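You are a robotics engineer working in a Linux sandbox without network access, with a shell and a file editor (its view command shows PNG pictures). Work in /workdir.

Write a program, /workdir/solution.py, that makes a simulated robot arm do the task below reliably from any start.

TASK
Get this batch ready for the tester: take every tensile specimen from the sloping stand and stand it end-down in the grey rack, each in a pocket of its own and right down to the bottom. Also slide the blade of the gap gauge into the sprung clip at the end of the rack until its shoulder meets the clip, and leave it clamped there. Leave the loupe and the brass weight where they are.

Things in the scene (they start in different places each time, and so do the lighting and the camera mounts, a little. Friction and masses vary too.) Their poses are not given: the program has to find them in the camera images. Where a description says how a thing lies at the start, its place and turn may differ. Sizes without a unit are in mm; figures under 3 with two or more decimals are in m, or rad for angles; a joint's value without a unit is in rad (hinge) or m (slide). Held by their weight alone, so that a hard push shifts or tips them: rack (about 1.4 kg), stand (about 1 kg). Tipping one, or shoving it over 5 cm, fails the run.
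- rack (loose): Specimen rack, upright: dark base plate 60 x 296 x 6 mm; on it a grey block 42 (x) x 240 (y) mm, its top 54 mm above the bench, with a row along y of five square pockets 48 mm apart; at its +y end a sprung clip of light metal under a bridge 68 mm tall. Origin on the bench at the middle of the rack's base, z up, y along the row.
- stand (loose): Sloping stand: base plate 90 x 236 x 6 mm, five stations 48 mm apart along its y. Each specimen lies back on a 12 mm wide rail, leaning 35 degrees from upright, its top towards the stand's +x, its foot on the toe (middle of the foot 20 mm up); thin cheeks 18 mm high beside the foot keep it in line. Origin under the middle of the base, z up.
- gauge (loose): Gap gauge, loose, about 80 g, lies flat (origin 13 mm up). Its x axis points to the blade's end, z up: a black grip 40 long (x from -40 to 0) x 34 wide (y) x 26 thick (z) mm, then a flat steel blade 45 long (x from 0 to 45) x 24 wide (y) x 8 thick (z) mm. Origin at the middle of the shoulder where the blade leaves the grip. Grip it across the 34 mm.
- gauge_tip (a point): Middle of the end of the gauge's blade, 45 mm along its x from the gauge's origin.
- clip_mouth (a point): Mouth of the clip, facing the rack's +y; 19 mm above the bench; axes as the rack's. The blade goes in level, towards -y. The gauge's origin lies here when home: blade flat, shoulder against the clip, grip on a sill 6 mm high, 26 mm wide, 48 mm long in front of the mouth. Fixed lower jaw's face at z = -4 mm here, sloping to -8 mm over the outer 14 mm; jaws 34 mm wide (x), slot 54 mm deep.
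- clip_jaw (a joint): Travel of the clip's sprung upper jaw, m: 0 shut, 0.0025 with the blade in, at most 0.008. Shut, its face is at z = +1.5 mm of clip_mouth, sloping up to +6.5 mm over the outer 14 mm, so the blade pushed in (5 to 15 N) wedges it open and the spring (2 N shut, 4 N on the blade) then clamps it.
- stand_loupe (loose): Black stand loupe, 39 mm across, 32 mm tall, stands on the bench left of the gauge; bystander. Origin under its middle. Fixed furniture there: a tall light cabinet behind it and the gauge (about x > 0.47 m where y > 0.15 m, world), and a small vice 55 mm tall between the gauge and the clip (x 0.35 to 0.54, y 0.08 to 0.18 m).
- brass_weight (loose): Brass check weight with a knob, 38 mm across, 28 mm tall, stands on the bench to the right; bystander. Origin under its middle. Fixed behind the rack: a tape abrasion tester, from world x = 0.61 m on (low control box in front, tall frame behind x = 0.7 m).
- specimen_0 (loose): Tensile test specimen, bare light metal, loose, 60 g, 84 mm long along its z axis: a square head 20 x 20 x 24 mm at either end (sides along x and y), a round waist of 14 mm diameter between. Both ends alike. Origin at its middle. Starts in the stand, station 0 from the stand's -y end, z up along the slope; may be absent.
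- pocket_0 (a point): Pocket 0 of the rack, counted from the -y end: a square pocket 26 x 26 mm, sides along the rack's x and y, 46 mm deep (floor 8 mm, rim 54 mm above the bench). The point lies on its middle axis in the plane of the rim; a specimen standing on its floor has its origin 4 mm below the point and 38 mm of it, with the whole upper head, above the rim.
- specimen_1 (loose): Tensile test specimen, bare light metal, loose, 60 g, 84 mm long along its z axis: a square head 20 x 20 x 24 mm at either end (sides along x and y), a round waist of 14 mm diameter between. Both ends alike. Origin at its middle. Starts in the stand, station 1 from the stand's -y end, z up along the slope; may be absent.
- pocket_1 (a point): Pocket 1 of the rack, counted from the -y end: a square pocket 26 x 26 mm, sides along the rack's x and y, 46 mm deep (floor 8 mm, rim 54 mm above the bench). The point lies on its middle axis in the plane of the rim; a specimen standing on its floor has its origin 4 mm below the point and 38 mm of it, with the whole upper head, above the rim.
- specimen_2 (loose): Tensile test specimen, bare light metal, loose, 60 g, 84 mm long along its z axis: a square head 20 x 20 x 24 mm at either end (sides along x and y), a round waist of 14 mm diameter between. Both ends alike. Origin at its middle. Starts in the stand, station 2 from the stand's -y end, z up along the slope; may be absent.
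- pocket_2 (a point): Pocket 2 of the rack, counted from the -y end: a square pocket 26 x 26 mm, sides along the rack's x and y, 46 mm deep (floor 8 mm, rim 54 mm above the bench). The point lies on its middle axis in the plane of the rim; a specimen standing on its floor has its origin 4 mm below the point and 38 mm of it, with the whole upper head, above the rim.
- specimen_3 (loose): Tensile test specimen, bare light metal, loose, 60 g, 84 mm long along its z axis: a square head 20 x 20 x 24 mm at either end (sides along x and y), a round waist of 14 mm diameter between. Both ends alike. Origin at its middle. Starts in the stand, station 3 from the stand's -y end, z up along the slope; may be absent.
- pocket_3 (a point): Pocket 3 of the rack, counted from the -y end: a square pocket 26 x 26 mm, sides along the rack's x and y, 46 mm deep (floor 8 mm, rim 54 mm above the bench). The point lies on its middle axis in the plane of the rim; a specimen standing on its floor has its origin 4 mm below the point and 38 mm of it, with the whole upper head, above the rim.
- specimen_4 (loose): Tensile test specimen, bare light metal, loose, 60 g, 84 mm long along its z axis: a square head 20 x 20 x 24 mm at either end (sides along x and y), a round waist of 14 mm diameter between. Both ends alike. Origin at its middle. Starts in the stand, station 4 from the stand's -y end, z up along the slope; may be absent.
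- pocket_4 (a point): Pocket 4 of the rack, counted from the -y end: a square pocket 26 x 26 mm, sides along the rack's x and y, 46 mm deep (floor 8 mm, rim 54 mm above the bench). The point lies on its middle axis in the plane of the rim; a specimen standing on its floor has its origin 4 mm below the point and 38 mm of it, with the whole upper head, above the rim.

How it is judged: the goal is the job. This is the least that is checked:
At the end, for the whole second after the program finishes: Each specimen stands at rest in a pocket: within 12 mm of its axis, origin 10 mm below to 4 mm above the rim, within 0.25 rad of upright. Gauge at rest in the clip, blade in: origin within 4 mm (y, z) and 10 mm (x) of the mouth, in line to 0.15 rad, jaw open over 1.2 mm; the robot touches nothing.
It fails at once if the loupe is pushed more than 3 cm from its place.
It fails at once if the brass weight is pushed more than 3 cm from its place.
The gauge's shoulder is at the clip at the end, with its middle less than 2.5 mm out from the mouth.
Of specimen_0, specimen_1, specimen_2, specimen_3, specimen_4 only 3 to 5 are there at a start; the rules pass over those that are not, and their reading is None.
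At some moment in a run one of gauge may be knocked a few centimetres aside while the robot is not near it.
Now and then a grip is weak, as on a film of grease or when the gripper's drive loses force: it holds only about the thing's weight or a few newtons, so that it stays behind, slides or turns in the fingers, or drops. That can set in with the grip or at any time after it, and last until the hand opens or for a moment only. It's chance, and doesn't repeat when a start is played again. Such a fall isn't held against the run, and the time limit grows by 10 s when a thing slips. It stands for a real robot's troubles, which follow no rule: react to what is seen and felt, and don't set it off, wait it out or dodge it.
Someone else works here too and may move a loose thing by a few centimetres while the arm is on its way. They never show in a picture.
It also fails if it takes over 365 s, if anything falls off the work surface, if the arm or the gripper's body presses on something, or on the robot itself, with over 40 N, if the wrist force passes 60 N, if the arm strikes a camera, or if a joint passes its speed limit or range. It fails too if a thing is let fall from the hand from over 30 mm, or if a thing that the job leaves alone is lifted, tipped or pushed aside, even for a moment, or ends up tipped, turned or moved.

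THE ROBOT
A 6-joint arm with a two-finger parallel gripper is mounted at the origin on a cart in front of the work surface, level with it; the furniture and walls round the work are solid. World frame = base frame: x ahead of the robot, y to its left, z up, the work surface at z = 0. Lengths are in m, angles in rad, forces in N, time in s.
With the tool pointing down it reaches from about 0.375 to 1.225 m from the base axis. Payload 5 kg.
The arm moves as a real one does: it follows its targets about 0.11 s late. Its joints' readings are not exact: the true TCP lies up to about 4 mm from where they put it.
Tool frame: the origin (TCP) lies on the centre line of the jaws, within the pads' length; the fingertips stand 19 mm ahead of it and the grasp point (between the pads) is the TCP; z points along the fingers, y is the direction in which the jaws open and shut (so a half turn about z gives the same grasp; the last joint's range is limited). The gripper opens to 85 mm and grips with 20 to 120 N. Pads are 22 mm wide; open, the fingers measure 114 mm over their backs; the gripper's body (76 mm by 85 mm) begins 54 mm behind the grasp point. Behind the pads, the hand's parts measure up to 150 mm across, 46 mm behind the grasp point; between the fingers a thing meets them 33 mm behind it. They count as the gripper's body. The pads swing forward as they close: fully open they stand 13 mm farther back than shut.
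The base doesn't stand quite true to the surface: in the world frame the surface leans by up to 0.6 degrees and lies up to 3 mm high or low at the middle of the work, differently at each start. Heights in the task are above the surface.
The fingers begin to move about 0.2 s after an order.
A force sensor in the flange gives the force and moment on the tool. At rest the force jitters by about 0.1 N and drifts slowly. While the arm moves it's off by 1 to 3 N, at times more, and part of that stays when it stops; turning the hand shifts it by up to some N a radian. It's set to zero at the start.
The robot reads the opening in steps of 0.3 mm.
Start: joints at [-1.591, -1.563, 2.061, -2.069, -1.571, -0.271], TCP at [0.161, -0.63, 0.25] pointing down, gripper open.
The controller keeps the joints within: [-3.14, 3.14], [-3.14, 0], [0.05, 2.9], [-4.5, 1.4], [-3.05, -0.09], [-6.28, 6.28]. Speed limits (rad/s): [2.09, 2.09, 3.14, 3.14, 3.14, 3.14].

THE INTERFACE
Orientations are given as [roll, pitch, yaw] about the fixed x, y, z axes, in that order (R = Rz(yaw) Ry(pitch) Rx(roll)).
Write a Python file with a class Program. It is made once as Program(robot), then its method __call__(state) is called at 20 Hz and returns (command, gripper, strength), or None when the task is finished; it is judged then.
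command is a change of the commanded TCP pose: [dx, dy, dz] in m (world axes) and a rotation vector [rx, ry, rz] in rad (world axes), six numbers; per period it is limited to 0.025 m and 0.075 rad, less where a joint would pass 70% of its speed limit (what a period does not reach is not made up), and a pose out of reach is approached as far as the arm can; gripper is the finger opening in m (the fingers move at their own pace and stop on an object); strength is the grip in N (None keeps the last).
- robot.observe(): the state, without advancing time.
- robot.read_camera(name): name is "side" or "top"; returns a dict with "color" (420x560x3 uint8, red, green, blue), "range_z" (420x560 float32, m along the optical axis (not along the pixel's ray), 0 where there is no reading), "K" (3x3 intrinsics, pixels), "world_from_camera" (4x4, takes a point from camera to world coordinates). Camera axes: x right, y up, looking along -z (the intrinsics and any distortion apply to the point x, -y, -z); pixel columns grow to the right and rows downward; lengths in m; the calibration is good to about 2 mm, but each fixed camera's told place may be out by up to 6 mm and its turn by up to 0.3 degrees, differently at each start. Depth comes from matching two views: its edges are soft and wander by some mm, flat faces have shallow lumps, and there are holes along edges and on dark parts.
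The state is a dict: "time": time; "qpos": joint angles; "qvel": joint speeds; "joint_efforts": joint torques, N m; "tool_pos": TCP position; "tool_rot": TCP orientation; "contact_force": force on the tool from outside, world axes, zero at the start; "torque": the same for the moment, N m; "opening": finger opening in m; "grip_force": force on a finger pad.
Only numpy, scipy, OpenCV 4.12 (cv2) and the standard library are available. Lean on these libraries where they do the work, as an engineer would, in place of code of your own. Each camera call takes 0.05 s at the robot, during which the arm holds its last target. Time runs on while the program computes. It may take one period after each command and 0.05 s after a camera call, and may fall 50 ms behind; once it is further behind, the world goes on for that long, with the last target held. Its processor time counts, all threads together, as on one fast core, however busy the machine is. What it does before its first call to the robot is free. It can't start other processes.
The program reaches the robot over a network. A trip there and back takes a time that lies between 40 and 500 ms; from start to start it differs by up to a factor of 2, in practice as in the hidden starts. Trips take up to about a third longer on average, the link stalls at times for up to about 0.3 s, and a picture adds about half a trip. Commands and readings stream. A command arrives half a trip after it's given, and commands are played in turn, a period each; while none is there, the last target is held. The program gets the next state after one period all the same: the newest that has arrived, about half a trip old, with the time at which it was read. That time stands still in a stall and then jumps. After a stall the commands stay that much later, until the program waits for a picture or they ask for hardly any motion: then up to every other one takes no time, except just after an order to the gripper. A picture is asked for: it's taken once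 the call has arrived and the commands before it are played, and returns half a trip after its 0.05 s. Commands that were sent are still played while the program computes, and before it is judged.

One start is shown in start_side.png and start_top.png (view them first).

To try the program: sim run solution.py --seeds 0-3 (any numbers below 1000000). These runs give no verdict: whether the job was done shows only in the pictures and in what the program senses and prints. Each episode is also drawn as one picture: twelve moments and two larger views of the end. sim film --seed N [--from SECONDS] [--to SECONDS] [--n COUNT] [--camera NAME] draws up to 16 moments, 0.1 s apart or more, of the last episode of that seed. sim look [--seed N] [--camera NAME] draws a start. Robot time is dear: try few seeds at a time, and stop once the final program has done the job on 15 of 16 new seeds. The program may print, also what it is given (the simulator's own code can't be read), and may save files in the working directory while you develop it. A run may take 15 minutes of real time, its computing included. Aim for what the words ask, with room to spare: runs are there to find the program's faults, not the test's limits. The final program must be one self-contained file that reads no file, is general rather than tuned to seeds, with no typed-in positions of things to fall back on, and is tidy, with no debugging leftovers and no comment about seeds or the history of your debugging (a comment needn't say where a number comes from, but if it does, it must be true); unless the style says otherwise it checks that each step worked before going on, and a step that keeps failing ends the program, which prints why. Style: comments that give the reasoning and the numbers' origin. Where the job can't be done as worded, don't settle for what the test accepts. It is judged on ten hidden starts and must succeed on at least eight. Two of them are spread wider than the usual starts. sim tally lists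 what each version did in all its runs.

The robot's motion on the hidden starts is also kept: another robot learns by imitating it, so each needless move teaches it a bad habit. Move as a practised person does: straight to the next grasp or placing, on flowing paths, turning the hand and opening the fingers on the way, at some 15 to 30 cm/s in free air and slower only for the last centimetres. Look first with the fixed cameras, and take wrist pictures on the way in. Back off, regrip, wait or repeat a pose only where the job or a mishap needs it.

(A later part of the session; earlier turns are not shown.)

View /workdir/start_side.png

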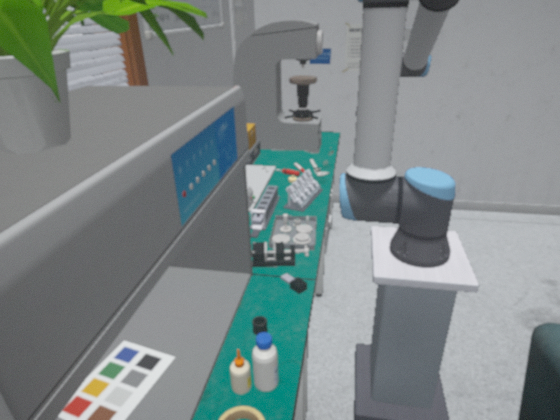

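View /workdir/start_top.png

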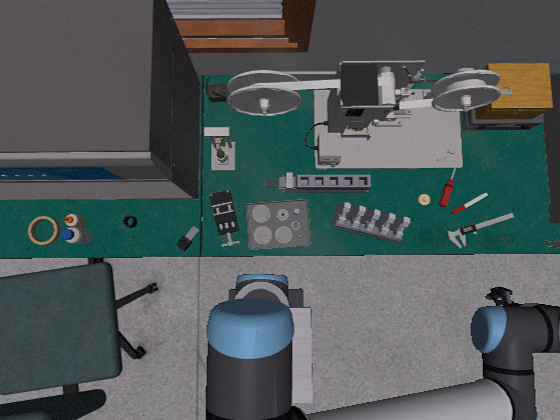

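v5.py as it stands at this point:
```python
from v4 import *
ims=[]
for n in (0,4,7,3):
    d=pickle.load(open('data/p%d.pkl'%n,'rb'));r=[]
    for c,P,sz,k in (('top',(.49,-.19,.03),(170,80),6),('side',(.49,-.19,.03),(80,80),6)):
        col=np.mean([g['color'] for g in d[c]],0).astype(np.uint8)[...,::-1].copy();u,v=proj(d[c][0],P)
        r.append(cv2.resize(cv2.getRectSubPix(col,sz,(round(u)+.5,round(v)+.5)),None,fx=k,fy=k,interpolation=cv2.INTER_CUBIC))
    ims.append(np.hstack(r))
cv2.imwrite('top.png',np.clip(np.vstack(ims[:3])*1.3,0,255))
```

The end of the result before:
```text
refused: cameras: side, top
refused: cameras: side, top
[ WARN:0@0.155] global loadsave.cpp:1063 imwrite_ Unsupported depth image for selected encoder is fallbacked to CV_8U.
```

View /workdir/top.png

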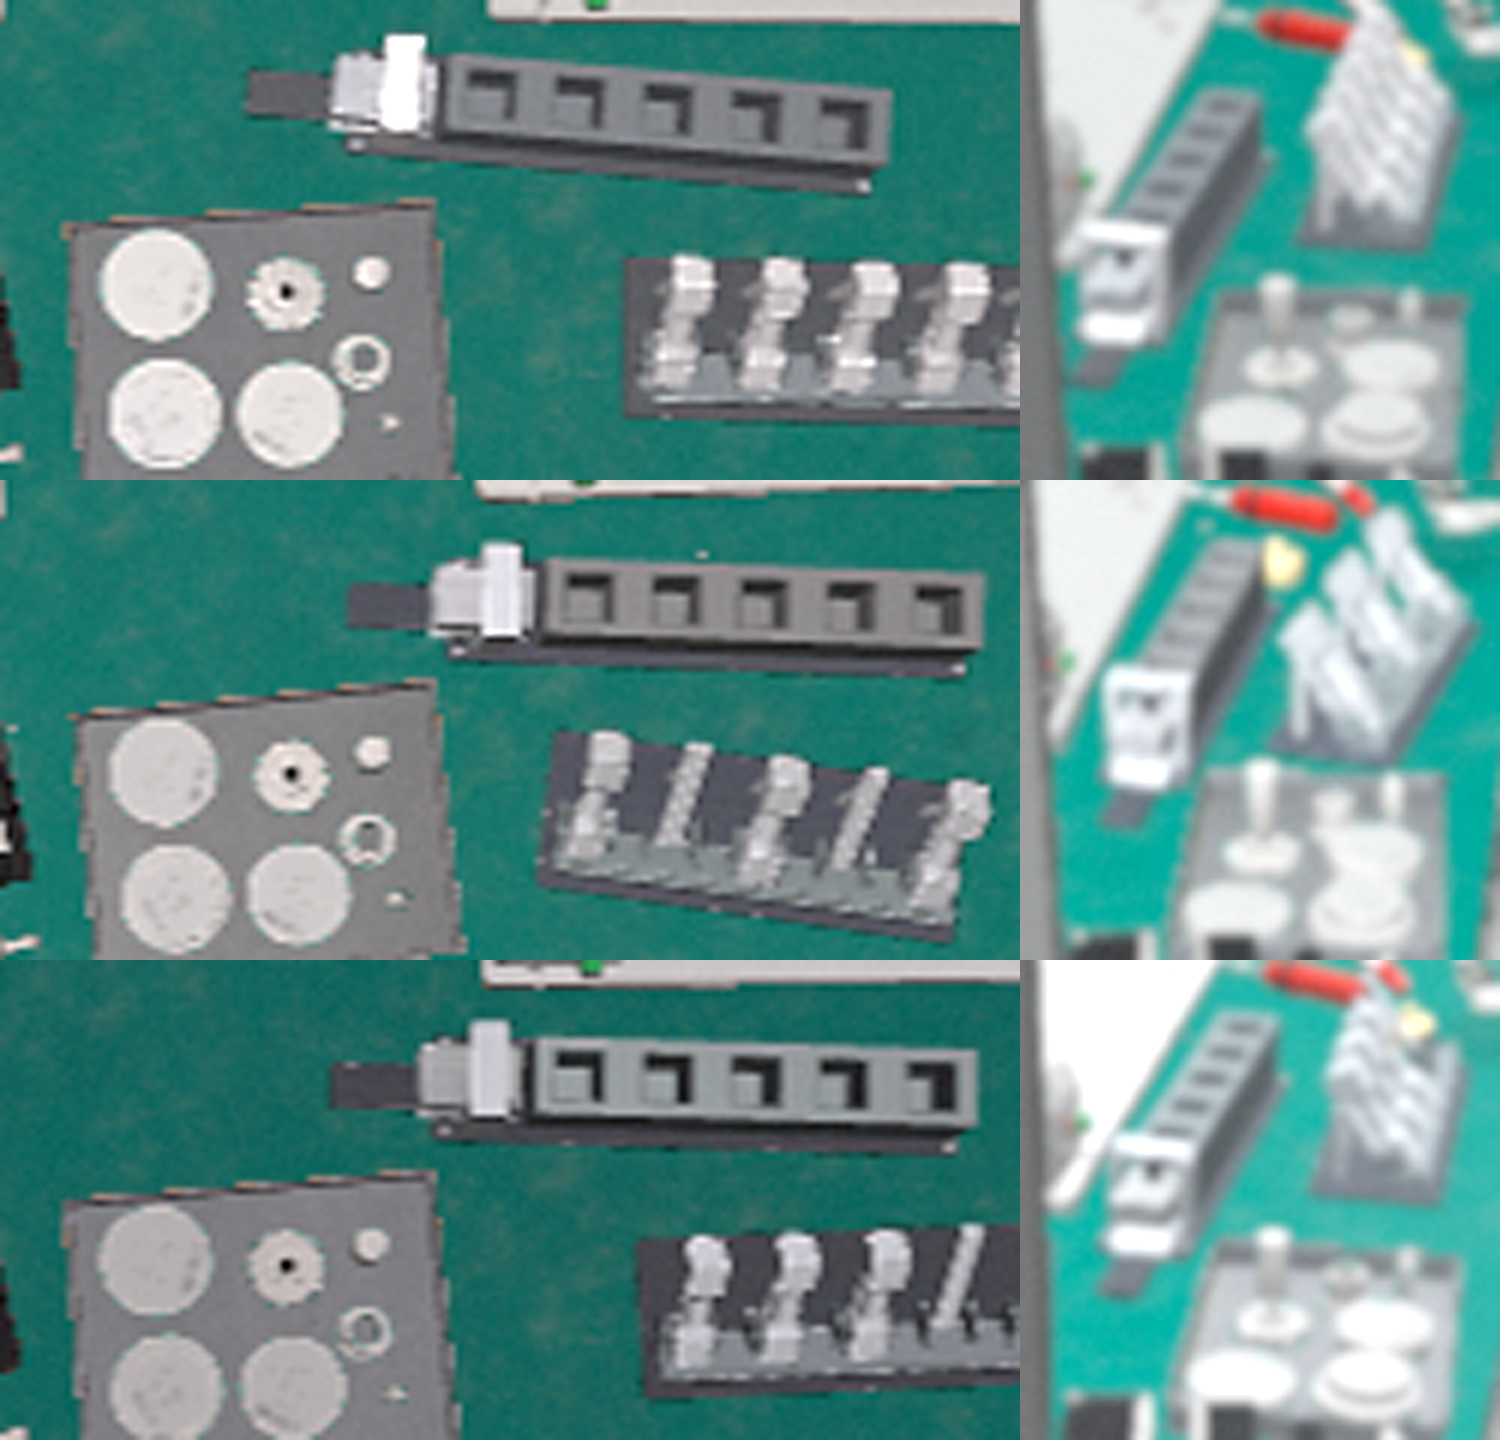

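```bash
cd /workdir; cat > vis.py <<'E'
import cv2
import numpy as np
from scipy.spatial.transform import Rotation

cv2.setNumThreads(1)
MM = 1e-3
X, Y, Z = np.eye(3)


def pose(position=(0, 0, 0), turn=(0, 0, 0)):
    """4x4 transform from a position and a rotation vector."""
    T = np.eye(4)
    T[:3, :3] = Rotation.from_rotvec(turn).as_matrix()
    T[:3, 3] = position
    return T


def apply(T, points):
    return np.asarray(points) @ T[:3, :3].T + T[:3, 3]


def inverse(T):
    return np.linalg.inv(T)


def yaw_of(T):
    return np.arctan2(T[1, 0], T[0, 0])


def moved(T, shift=(0, 0, 0), turn=(0, 0, 0)):
    """T shifted, and turned about its own origin, both in the outer frame's axes."""
    out = pose(turn=turn) @ T
    out[:3, 3] = T[:3, 3] + shift
    return out


class Shape:
    """Flat four-cornered faces. Faces of one material that look the same way share a shade."""

    def __init__(self):
        self.corners = np.zeros((0, 4, 3))
        self.normals = np.zeros((0, 3))
        self.shades = []

    def face(self, material, corners, normal):
        self.corners = np.concatenate([self.corners, [corners]])
        self.normals = np.vstack([self.normals, normal])
        self.shades.append((material, *np.round(normal, 1)))

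    def prism(self, material, outline, z, frame=np.eye(4), hollow=False):
        """An anticlockwise outline (mm, even number of corners) drawn out along z.
        A hollow one is a pocket: its walls look inwards and it has a floor but no lid."""
        R = frame[:3, :3]
        low, high = (apply(frame, np.c_[outline, np.full(len(outline), h)] * MM) for h in z)
        for i in range(len(outline)):
            dx, dy = np.subtract(outline[i], outline[i - 1])
            out = R @ [dy, -dx, 0] / np.hypot(dx, dy)
            self.face(material, [low[i - 1], low[i], high[i], high[i - 1]], -out if hollow else out)
        for i in range(1, len(outline) - 2, 2):
            fan = [0, i, i + 1, i + 2]
            self.face(material, low[fan], R[:, 2] if hollow else -R[:, 2])
            if not hollow:
                self.face(material, high[fan], R[:, 2])
        return self

    def box(self, material, x, y, z, frame=np.eye(4), hollow=False):
        (x0, x1), (y0, y1) = sorted(x), sorted(y)
        return self.prism(material, [(x0, y0), (x1, y0), (x1, y1), (x0, y1)], z, frame, hollow)

    def rod(self, material, radius, z, frame=np.eye(4), sides=8):
        angle = (np.arange(sides) + .5) * 2 * np.pi / sides
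        radius = radius * np.pi / sides / np.sin(np.pi / sides)  # same mean width as the circle
        return self.prism(material, radius * np.c_[np.cos(angle), np.sin(angle)], z, frame)

    def plate(self, material, x, y, z):
        """A single face looking up."""
        self.face(material, np.array([(x[i], y[j], z) for i, j in ((0, 0), (1, 0), (1, 1), (0, 1))]) * MM, Z)

    def add(self, other, frame=np.eye(4)):
        self.corners = np.concatenate([self.corners, apply(frame, other.corners)])
        self.normals = np.vstack([self.normals, other.normals @ frame[:3, :3].T])
        self.shades = self.shades + other.shades
        return self


class Picture:
    """One camera picture, with the camera's pose in the bench frame."""
    BLUR = {"top": .45, "side": 1.0}

    def __init__(self, name, data, correction=np.eye(4)):
        self.name = name
        self.color = data["color"].astype(np.float32)
        self.depth = data["range_z"]
        self.K = np.asarray(data["K"])
        # Flipped to the usual x right, y down, z ahead.
        self.T = correction @ data["world_from_camera"] @ np.diag([1., -1, -1, 1])

    def project(self, points):
        local = (points - self.T[:3, 3]) @ self.T[:3, :3]
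        return local[..., :2] / local[..., 2:] * self.K.diagonal()[:2] + self.K[:2, 2], local[..., 2]

    def points(self, depth=None, corner=(0, 0)):
        depth = self.depth if depth is None else depth
        v, u = np.indices(depth.shape, np.float32)
        rays = np.dstack([(u + corner[0] - self.K[0, 2]) / self.K[0, 0],
                          (v + corner[1] - self.K[1, 2]) / self.K[1, 1], np.ones_like(u)])
        return apply(self.T, rays * depth[..., None])

    def soften(self, image):
        return cv2.GaussianBlur(image, (0, 0), self.BLUR[self.name])


class Drawing:
    """A shape as the camera would see it: how much of each pixel each shade covers, and the depth."""
    FINE = 4  # samples per pixel, each way

    def __init__(self, picture, shape, T, margin=7):
        n = self.FINE
        corners, normals = apply(T, shape.corners), shape.normals @ T[:3, :3].T
        pixels, _ = picture.project(corners)
        size = np.array(picture.depth.shape[::-1])
        low = np.clip(np.floor(pixels.min((0, 1))).astype(int) - margin, 0, size - 2)
        high = np.clip(np.ceil(pixels.max((0, 1))).astype(int) + margin + 1, low + 2, size)
        w, h = high - low
        self.corner, self.window = low, np.s_[low[1]:high[1], low[0]:high[0]]

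        # Over a flat face 1/depth is linear in the pixel, which makes the depth test cheap.
        offset = np.einsum("ij,ij->i", normals, corners[:, 0] - picture.T[:3, 3])
        facing = np.flatnonzero(offset < -1e-3)
        pixel_from_sample = np.array([[1 / n, 0, low[0] + .5 / n - .5], [0, 1 / n, low[1] + .5 / n - .5], [0, 0, 1]])
        planes = normals[facing] @ picture.T[:3, :3] @ inverse(picture.K) @ pixel_from_sample / offset[facing, None]
        quads = (pixels[facing] - low + .5) * n - .5
        starts = np.clip(np.floor(quads.min(1)), 0, [w * n, h * n]).astype(int)
        ends = np.clip(np.ceil(quads.max(1)) + 1, 0, [w * n, h * n]).astype(int)
        quads = np.round((quads - starts[:, None]) * 16).astype(np.int32)
        nearness = np.zeros((h * n, w * n), np.float32)
        label = np.zeros((h * n, w * n), np.int32)
        ramp = np.arange(max(w, h) * n, dtype=np.float32)
        ids = {}
        for i, (a, b, c), quad, (u0, v0), (u1, v1) in zip(facing, planes.tolist(), quads, starts.tolist(), ends.tolist()):
            if u1 > u0 and v1 > v0:
                inside = cv2.fillConvexPoly(np.zeros((v1 - v0, u1 - u0), np.uint8), quad, 1, shift=4)
                near = (a * ramp[u0:u1] + c) + b * ramp[v0:v1, None]
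                front = (near > nearness[v0:v1, u0:u1]) & inside.view(bool)
                np.copyto(nearness[v0:v1, u0:u1], near, where=front)
                np.copyto(label[v0:v1, u0:u1], ids.setdefault(shape.shades[i], len(ids) + 1), where=front)
        self.shades = list(ids)
        count = len(ids) + 1
        rows, columns = np.arange(h * n) // n, np.arange(w * n) // n
        cover = np.bincount((((rows * w)[:, None] + columns) * count + label).ravel(), minlength=h * w * count)
        cover = cover.reshape(h, w, count).astype(np.float32) / n ** 2
        self.solid = 1 - cover[..., 0]
        self.cover = picture.soften(cover)[..., 1:]
        self.alpha = self.cover.sum(-1)
        nearness = cv2.resize(nearness, (w, h), interpolation=cv2.INTER_AREA)
        self.depth = spread(self.solid / np.maximum(nearness, 1e-6), self.solid, 2)


def spread(image, weight, sigma):
    """The image where the weight is positive, carried on smoothly from there elsewhere."""
    w = weight.astype(np.float32) if image.ndim == 2 else np.dstack([weight.astype(np.float32)] * 3)
    filled = (cv2.GaussianBlur(image * w, (0, 0), sigma) + 1e-6 * (image * w).sum((0, 1)) / (w.sum((0, 1)) + 1e-9)) \
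        / (cv2.GaussianBlur(w, (0, 0), sigma) + 1e-6)
    return np.where(w > 0, image, filled).astype(np.float32)


def grown(mask, pixels):
    disc = cv2.getStructuringElement(cv2.MORPH_ELLIPSE, (2 * pixels + 1,) * 2)
    return cv2.dilate(mask.astype(np.uint8), disc) > 0


class Match:
    """A drawing painted with the shades that best explain the picture, and what is left over."""

    def __init__(self, picture, shape, T, backdrop=None, extra_blur=0, hidden_by=.04):
        d = self.drawing = Drawing(picture, shape, T)
        seen, depth = picture.color[d.window], picture.depth[d.window]
        rim = 2 if picture.name == "top" else 3
        near = grown(d.solid > 0, rim)
        hidden = grown((depth > 0) & (depth < d.depth - hidden_by), rim)
        behind = spread(seen, ~near & ~hidden, 1.5) if backdrop is None else backdrop.color[d.window]
        cover, alpha = d.cover, d.alpha
        if extra_blur:
            seen, behind, cover, alpha = (cv2.GaussianBlur(a, (0, 0), extra_blur).reshape(a.shape)
                                          for a in (seen, behind, cover, alpha))
        self.used = near & ~hidden
        self.visible = d.solid[~hidden].sum() / (d.solid.sum() + 1e-9)
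        A = cover[self.used]
        target = (seen - (1 - alpha)[..., None] * behind)[self.used]
        self.weight = np.ones(len(A), np.float32)
        for _ in range(2):
            Aw = A.T * self.weight
            self.colors = np.linalg.solve(Aw @ A + 1e-2 * np.eye(A.shape[1]), Aw @ target + 1.).astype(np.float32)
            self.error = target - A @ self.colors
            self.weight = 1 / (1 + (self.error ** 2).mean(1) / 15 ** 2)
        self.paint, self.alpha, self.behind, self.seen, self.A = cover @ self.colors, alpha, behind, seen, A
        self.cost = -np.log(self.weight)

    def equations(self, picture, T, freedoms):
        """Normal equations for moving the shape along the freedoms (rows: shift, turn)."""
        d, used = self.drawing, self.used
        points = picture.points(d.depth, d.corner)[used]
        here, _ = picture.project(points)
        slope = [(np.gradient(self.paint, axis=k) - np.gradient(self.alpha, axis=k)[..., None] * self.behind)[used]
                 for k in (1, 0)]
        J = []
        for f in freedoms:
            flow = (picture.project(points + 1e-4 * (f[:3] + np.cross(f[3:], points - T[:3, 3])))[0] - here) / 1e-4
            J.append(-(slope[0] * flow[:, :1] + slope[1] * flow[:, 1:]))
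        J = np.array(J)
        # What a change of shades could explain says nothing about the pose.
        Aw = self.A.T * self.weight
        J -= self.A @ np.linalg.solve(Aw @ self.A + 1e-2 * np.eye(len(Aw)), Aw @ J)
        Jw = (J * self.weight[:, None]).reshape(len(J), -1)
        return Jw @ J.reshape(len(J), -1).T, Jw @ self.error.ravel()


ON_BENCH = np.eye(6)[[0, 1, 5]]


def across(picture, point):
    """The two shifts that a camera sees: those square to its line of sight."""
    ray = point - picture.T[:3, 3]
    return np.c_[np.linalg.svd(ray[None])[2][1:], np.zeros((2, 3))]


def refine(picture, shape, T, freedoms, blurs=(1.5, 1, 0, 0, 0), **options):
    """Gauss-Newton fit of the pose to the colour picture, coarse to fine."""
    for blur in blurs:
        match = Match(picture, shape, T, extra_blur=blur, **options)
        H, g = match.equations(picture, T, freedoms)
        step = np.linalg.solve(H + 1e-6 * np.diag(H.diagonal()) + np.eye(len(H)), g) @ freedoms
        T = moved(T, step[:3], step[3:])
    match.H=H
    return T, match


def levelling(picture):
    P = picture.points()[::2,::2]; c = picture.color[::2,::2]
    green = (c[..., 1] > 1.6 * c[..., 0] + 10) & (c[..., 1] > c[..., 2]) & (picture.depth[::2,::2] > 0)
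    green &= (abs(P[..., 2]) < .03) & (abs(P[..., 0] - .47) < .2) & (abs(P[..., 1] + .05) < .5)
    Q = P[~grown(~green, 1)]
    mid = np.array([.47, -.15, 0])
    A = np.c_[Q[:, :2] - mid[:2], np.ones(len(Q))]
    sx, sy, h = np.linalg.lstsq(A, Q[:, 2], rcond=None)[0]
    return pose(mid) @ pose(turn=(-sy, sx, 0)) @ pose(-mid - h * Z)
E
cat > geo.py <<'E'
from vis import *
import pickle
LEAN=np.radians(35)
G=dict(by=-24.,mouth=148.,jw=17.,jz=30.,j0=98.,j1=146.,b0=108.,b1=128.,bw=26.,bt=5.,lw=17.,fx=-22.,rl=80.,rt=6.,tl=110.,t0=-14.,t1=14.,tt=5.,cy=12.,sl=48.,pl=0.,px=20.)
def specimen():
    return Shape().box('metal',(-10,10),(-10,10),(18,42)).box('metal',(-10,10),(-10,10),(-42,-18)).rod('waist',7,(-18,18))
SP=specimen()
def rack(g):
    s=Shape().box('base',(-30,30),(-148,148),(0,6)).box('base',(-13,13),(148,g['mouth']+g['sl']),(0,6))
    b=g['by']
    for x in (-21,21): s.face('block',np.array([(x,b-120,6),(x,b+120,6),(x,b+120,54),(x,b-120,54)])*MM,X*np.sign(x))
    for y in (-120,120): s.face('block',np.array([(-21,b+y,6),(21,b+y,6),(21,b+y,54),(-21,b+y,54)])*MM,Y*np.sign(y))
    s.plate('block',(-21,-13),(b-120,b+120),54);s.plate('block',(13,21),(b-120,b+120),54)
    e=[b-120]+[b+48*k+d for k in range(-2,3) for d in (-13,13)]+[b+120]
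    for i in range(6): s.plate('block',(-13,13),e[2*i:2*i+2],54)
    for k in range(-2,3): s.box('pocket',(-13,13),(b+48*k-13,b+48*k+13),(8,54),hollow=True)
    s.box('lower',(-g['lw'],g['lw']),(g['j0'],g['mouth']),(6,13)).box('jaw',(-g['jw'],g['jw']),(g['j0'],g['j1']),(22,g['jz']))
    s.box('bridge',(-g['bw'],g['bw']),(g['b0'],g['b1']),(68-g['bt'],68))
    for k in (-1,1): s.box('bridge',(k*g['bw'],k*(g['bw']-g['bt'])),(g['b0'],g['b1']),(6,68-g['bt']))
    return s
def station(g,i): return pose((g['fx']*MM,(i-2)*.048,.02),LEAN*Y)
def stand(g,present):
    s=Shape().box('base',(-45,45),(-118,118),(0,6))
    s.box('toe',(g['t0'],g['t1']),(-g['tl'],g['tl']),(-g['tt'],0),station(g,2))
    for i in range(5):
        F=station(g,i);y=(i-2)*48
        s.box('rail',(10,10+g['rt']),(-6,6),(0,g['rl']),F)
        for k in (-1,1): s.box('cheek',(-10,10),(k*g['cy'],k*(g['cy']+2)),(0,18),F)
        s.box('post',(g['px']-3,g['px']+3),(y-3,y+3),(6,55))
        if present[i]: s.add(SP,F@pose((g['pl']*MM,0,.042)))
    return s
GAUGE=Shape().box('grip',(-40,0),(-17,17),(-13,13)).box('blade',(0,45),(-12,12),(-4,4))
def load(n):
    d=pickle.load(open('data/p%d.pkl'%n,'rb'));out=[]
    for c in ('top','side'):
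        f=dict(d[c][0]);f['color']=np.mean([g['color'] for g in d[c]],0)
        out.append(Picture(c,f,levelling(Picture(c,f))))
    return out
def show(m,k=6):
    p=m.paint+(1-m.alpha)[...,None]*m.behind
    e=(m.seen-p)*m.used[...,None]*2+128
    return cv2.resize(np.clip(np.hstack([m.seen*1.3,p*1.3,e]),0,255).astype(np.uint8)[...,::-1],None,fx=k,fy=k,interpolation=cv2.INTER_NEAREST)
def sheet(ims,name='top.png',W=1900):
    rows=[[]]
    for i in ims:
        if rows[-1] and sum(j.shape[1] for j in rows[-1])+i.shape[1]>W: rows.append([])
        rows[-1].append(i)
    out=[]
    for r in rows:
        h=max(i.shape[0] for i in r);a=np.hstack([np.pad(i,((0,h-i.shape[0]),(0,0),(0,0))) for i in r]);out.append(a)
    w=max(a.shape[1] for a in out)
    cv2.imwrite(name,np.vstack([np.pad(a,((0,0),(0,w-a.shape[1]),(0,0))) for a in out]))
E
cat >> vis.py <<'E'


CELL = .004
AREA = np.array([[.27, -.60], [.70, .50]])


def bench_map(picture):
    """Bird's-eye map of the work area. Layers: height, and 'not bench green'."""
    grid = np.stack(np.meshgrid(*(np.arange(a, b, CELL) for a, b in AREA.T), indexing="ij"), -1)
    depth = spread(picture.depth, picture.depth > 0, 1.5)
    P = picture.points(depth)
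    cell = np.round((P[..., :2] - AREA[0]) / CELL).astype(int)
    ok = ((cell >= 0) & (cell < grid.shape[:2])).all(-1) & (P[..., 2] < .12)
    index = np.ravel_multi_index(cell[ok].T, grid.shape[:2])
    count = np.bincount(index, minlength=grid[..., 0].size).reshape(grid.shape[:2])
    c = picture.color[ok]
    layers = [np.maximum(P[ok, 2], 0), np.clip(2 - 5 * (c[:, 1] - c[:, 0]) / (c[:, 1] + 10), 0, 1), c.mean(1)]
    return [spread((np.bincount(index, v, count.size).reshape(count.shape) / np.maximum(count, 1)).astype(np.float32), count > 0, 1) for v in layers]

def height_template(shape, yaw, half):
    """Heights of a shape seen from straight above, on the map's grid."""
    n=2*half+1
    f = 100/CELL
    cam = Picture("top", dict(color=np.zeros((n,n,3)), range_z=np.zeros((n,n)), K=[[f,0,half],[0,f,half],[0,0,1]], world_from_camera=pose(100*Z, np.pi/2*Z)))
    d = Drawing(cam, shape, pose(turn=yaw*Z), margin=3)
    return (100-d.depth)*d.solid, d.solid, half-d.corner[::-1]

def search(maps, shape, yaws):
    best=(1e9,)
    for yaw in yaws:
        h,solid,origin=height_template(shape,yaw,70)
        mask=grown(solid>0,2).astype(np.float32)
        e=cv2.matchTemplate(maps[0],h.astype(np.float32),cv2.TM_SQDIFF,mask=mask)+.02**2*cv2.matchTemplate(maps[1],solid,cv2.TM_SQDIFF,mask=mask)
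        e/=mask.sum()
        i=np.unravel_index(e.argmin(),e.shape)
        if e[i]<best[0]: best=(e[i],pose(np.r_[AREA[0]+(i+origin)*CELL,0],yaw*Z))
    return best[1],np.sqrt(best[0])
E
cat > g1.py <<'E'
from geo import *
import time
np.set_printoptions(linewidth=200,suppress=True,precision=4)
PRES=[[1]*5,[1,0,1,1,1],[1,1,1,1,0],[0,1,1,1,1],[1,0,1,0,1],[1]*5,[1,0,1,1,1],[0,0,1,1,1]]
ims=[];out=[]
for n in range(8):
    top,side=load(n);t=time.time();M=bench_map(top);o={}
    for name,sh,yaws in (('rack',rack(G),np.arange(-.4,.4,.04)),('stand',stand(G,PRES[n]),np.arange(-.5,.5,.05)),('gauge',Shape().add(GAUGE,pose(.013*Z)),np.arange(-3.14,3.14,.15))):
        T0,e=search(M,sh,yaws);t=time.time()
        T,m=refine(top,sh,T0,ON_BENCH);t=time.time()-t
        T2,m2=refine(side,sh,T,across(side,T[:3,3]),blurs=(2,2,1,1,0,0,0))
        print(n,name,round(e,4),T0[:2,3],T[:2,3],round(yaw_of(T),3),m.cost.mean().round(2),(T2-T)[:3,3]*1000,m2.cost.mean().round(2),round(t,3))
        o[name]=(T,T2)
        if n in(0,4) and name!='gauge': ims+=[show(m,5),show(m2,6)]
    out.append(o)
pickle.dump(out,open('fits.pkl','wb'))
sheet(ims)
E
export OMP_NUM_THREADS=1; python3 g1.py
```

View /workdir/top.png

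```text
0 rack 0.0571 [ 0.562 -0.252] [ 0.5596 -0.2504] -0.086 0.32 [-3.7096  0.7564 -3.2105] 0.42 0.02
0 stand 0.0448 [ 0.438 -0.38 ] [ 0.4362 -0.375 ] -0.025 0.28 [-3.4016 -0.4638  0.0467] 0.22 0.027
0 gauge 0.0063 [0.418 0.308] [0.4165 0.3073] 0.179 0.27 [-5.3173  0.1082 -1.4941] 0.27 0.007
1 rack 0.0587 [ 0.554 -0.168] [ 0.5536 -0.1727] 0.173 1.02 [7.364  1.5248 0.201 ] 0.73 0.02
1 stand 0.042 [ 0.418 -0.36 ] [ 0.4235 -0.3577] -0.016 0.22 [ 1.5587 -1.9504  4.4398] 0.2 0.026
1 gauge 0.0072 [0.374 0.328] [0.3696 0.3245] 0.083 0.26 [ 1.4758 -4.3689  5.3273] 0.41 0.007
2 rack 0.0596 [0.534 0.236] [0.5341 0.2299] -0.217 1.09 [-6.7231 -8.4286  8.2281] 0.79 0.018
2 stand 0.0409 [ 0.414 -0.348] [ 0.4114 -0.3425] -0.125 0.24 [-0.9684  1.9443 -4.3026] 0.22 0.025
2 gauge 0.0064 [0.41  0.324] [0.4089 0.3246] -0.248 0.26 [ 1.0764  3.1307 -3.4158] 0.31 0.006
3 rack 0.0581 [ 0.558 -0.212] [ 0.5584 -0.2131] -0.074 0.3 [7.6198 0.098  3.0547] 0.39 0.018
3 stand 0.0407 [ 0.398 -0.404] [ 0.399  -0.3991] -0.177 0.26 [ 8.8746 -0.1127  2.1019] 0.34 0.026
3 gauge 0.0066 [0.414 0.396] [0.414  0.3952] -0.368 0.17 [ 2.8592 -3.4606  4.3694] 0.26 0.007
4 rack 0.058 [ 0.554 -0.308] [ 0.5504 -0.307 ] -0.106 0.79 [ 1.3078  3.5316 -6.696 ] 0.83 0.02
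4 stand 0.0358 [ 0.422 -0.332] [ 0.4214 -0.3275] -0.171 0.25 [ 5.0146  1.9975 -3.0238] 0.32 0.025
4 gauge 0.007 [0.422 0.384] [0.422  0.3836] 0.206 0.26 [ 2.3798  2.3952 -2.0973] 0.29 0.007
5 rack 0.059 [ 0.566 -0.196] [ 0.5621 -0.1946] -0.074 0.79 [ 0.3617  1.1341 -2.0243] 0.64 0.018
5 stand 0.0415 [ 0.402 -0.352] [ 0.4006 -0.3447] -0.153 0.26 [ 2.8759  0.6538 -0.8616] 0.25 0.027
5 gauge 0.0063 [0.386 0.264] [0.3834 0.2648] -0.505 0.13 [-1.2388  0.1042 -0.3304] 0.48 0.007
6 rack 0.0595 [ 0.554 -0.228] [ 0.555  -0.2301] -0.068 0.69 [-1.9628  1.048  -2.8227] 0.51 0.019
6 stand 0.0407 [ 0.414 -0.384] [ 0.4157 -0.3802] -0.059 0.2 [-1.0318  0.9752 -2.2967] 0.26 0.026
6 gauge 0.0065 [0.402 0.36 ] [0.4011 0.36  ] -0.219 0.13 [ 1.5566  1.5163 -1.3498] 0.32 0.006
7 rack 0.0594 [ 0.558 -0.3  ] [ 0.5556 -0.3016] -0.116 0.94 [11.8739  2.5631  0.0513] 0.98 0.019
7 stand 0.0417 [ 0.422 -0.388] [ 0.4267 -0.3861] -0.014 0.58 [ 3.706   1.5456 -2.3934] 0.38 0.023
7 gauge 0.0069 [0.434 0.288] [0.4348 0.2876] 0.085 0.21 [ 1.4767  0.8247 -0.6075] 0.38 0.007
```

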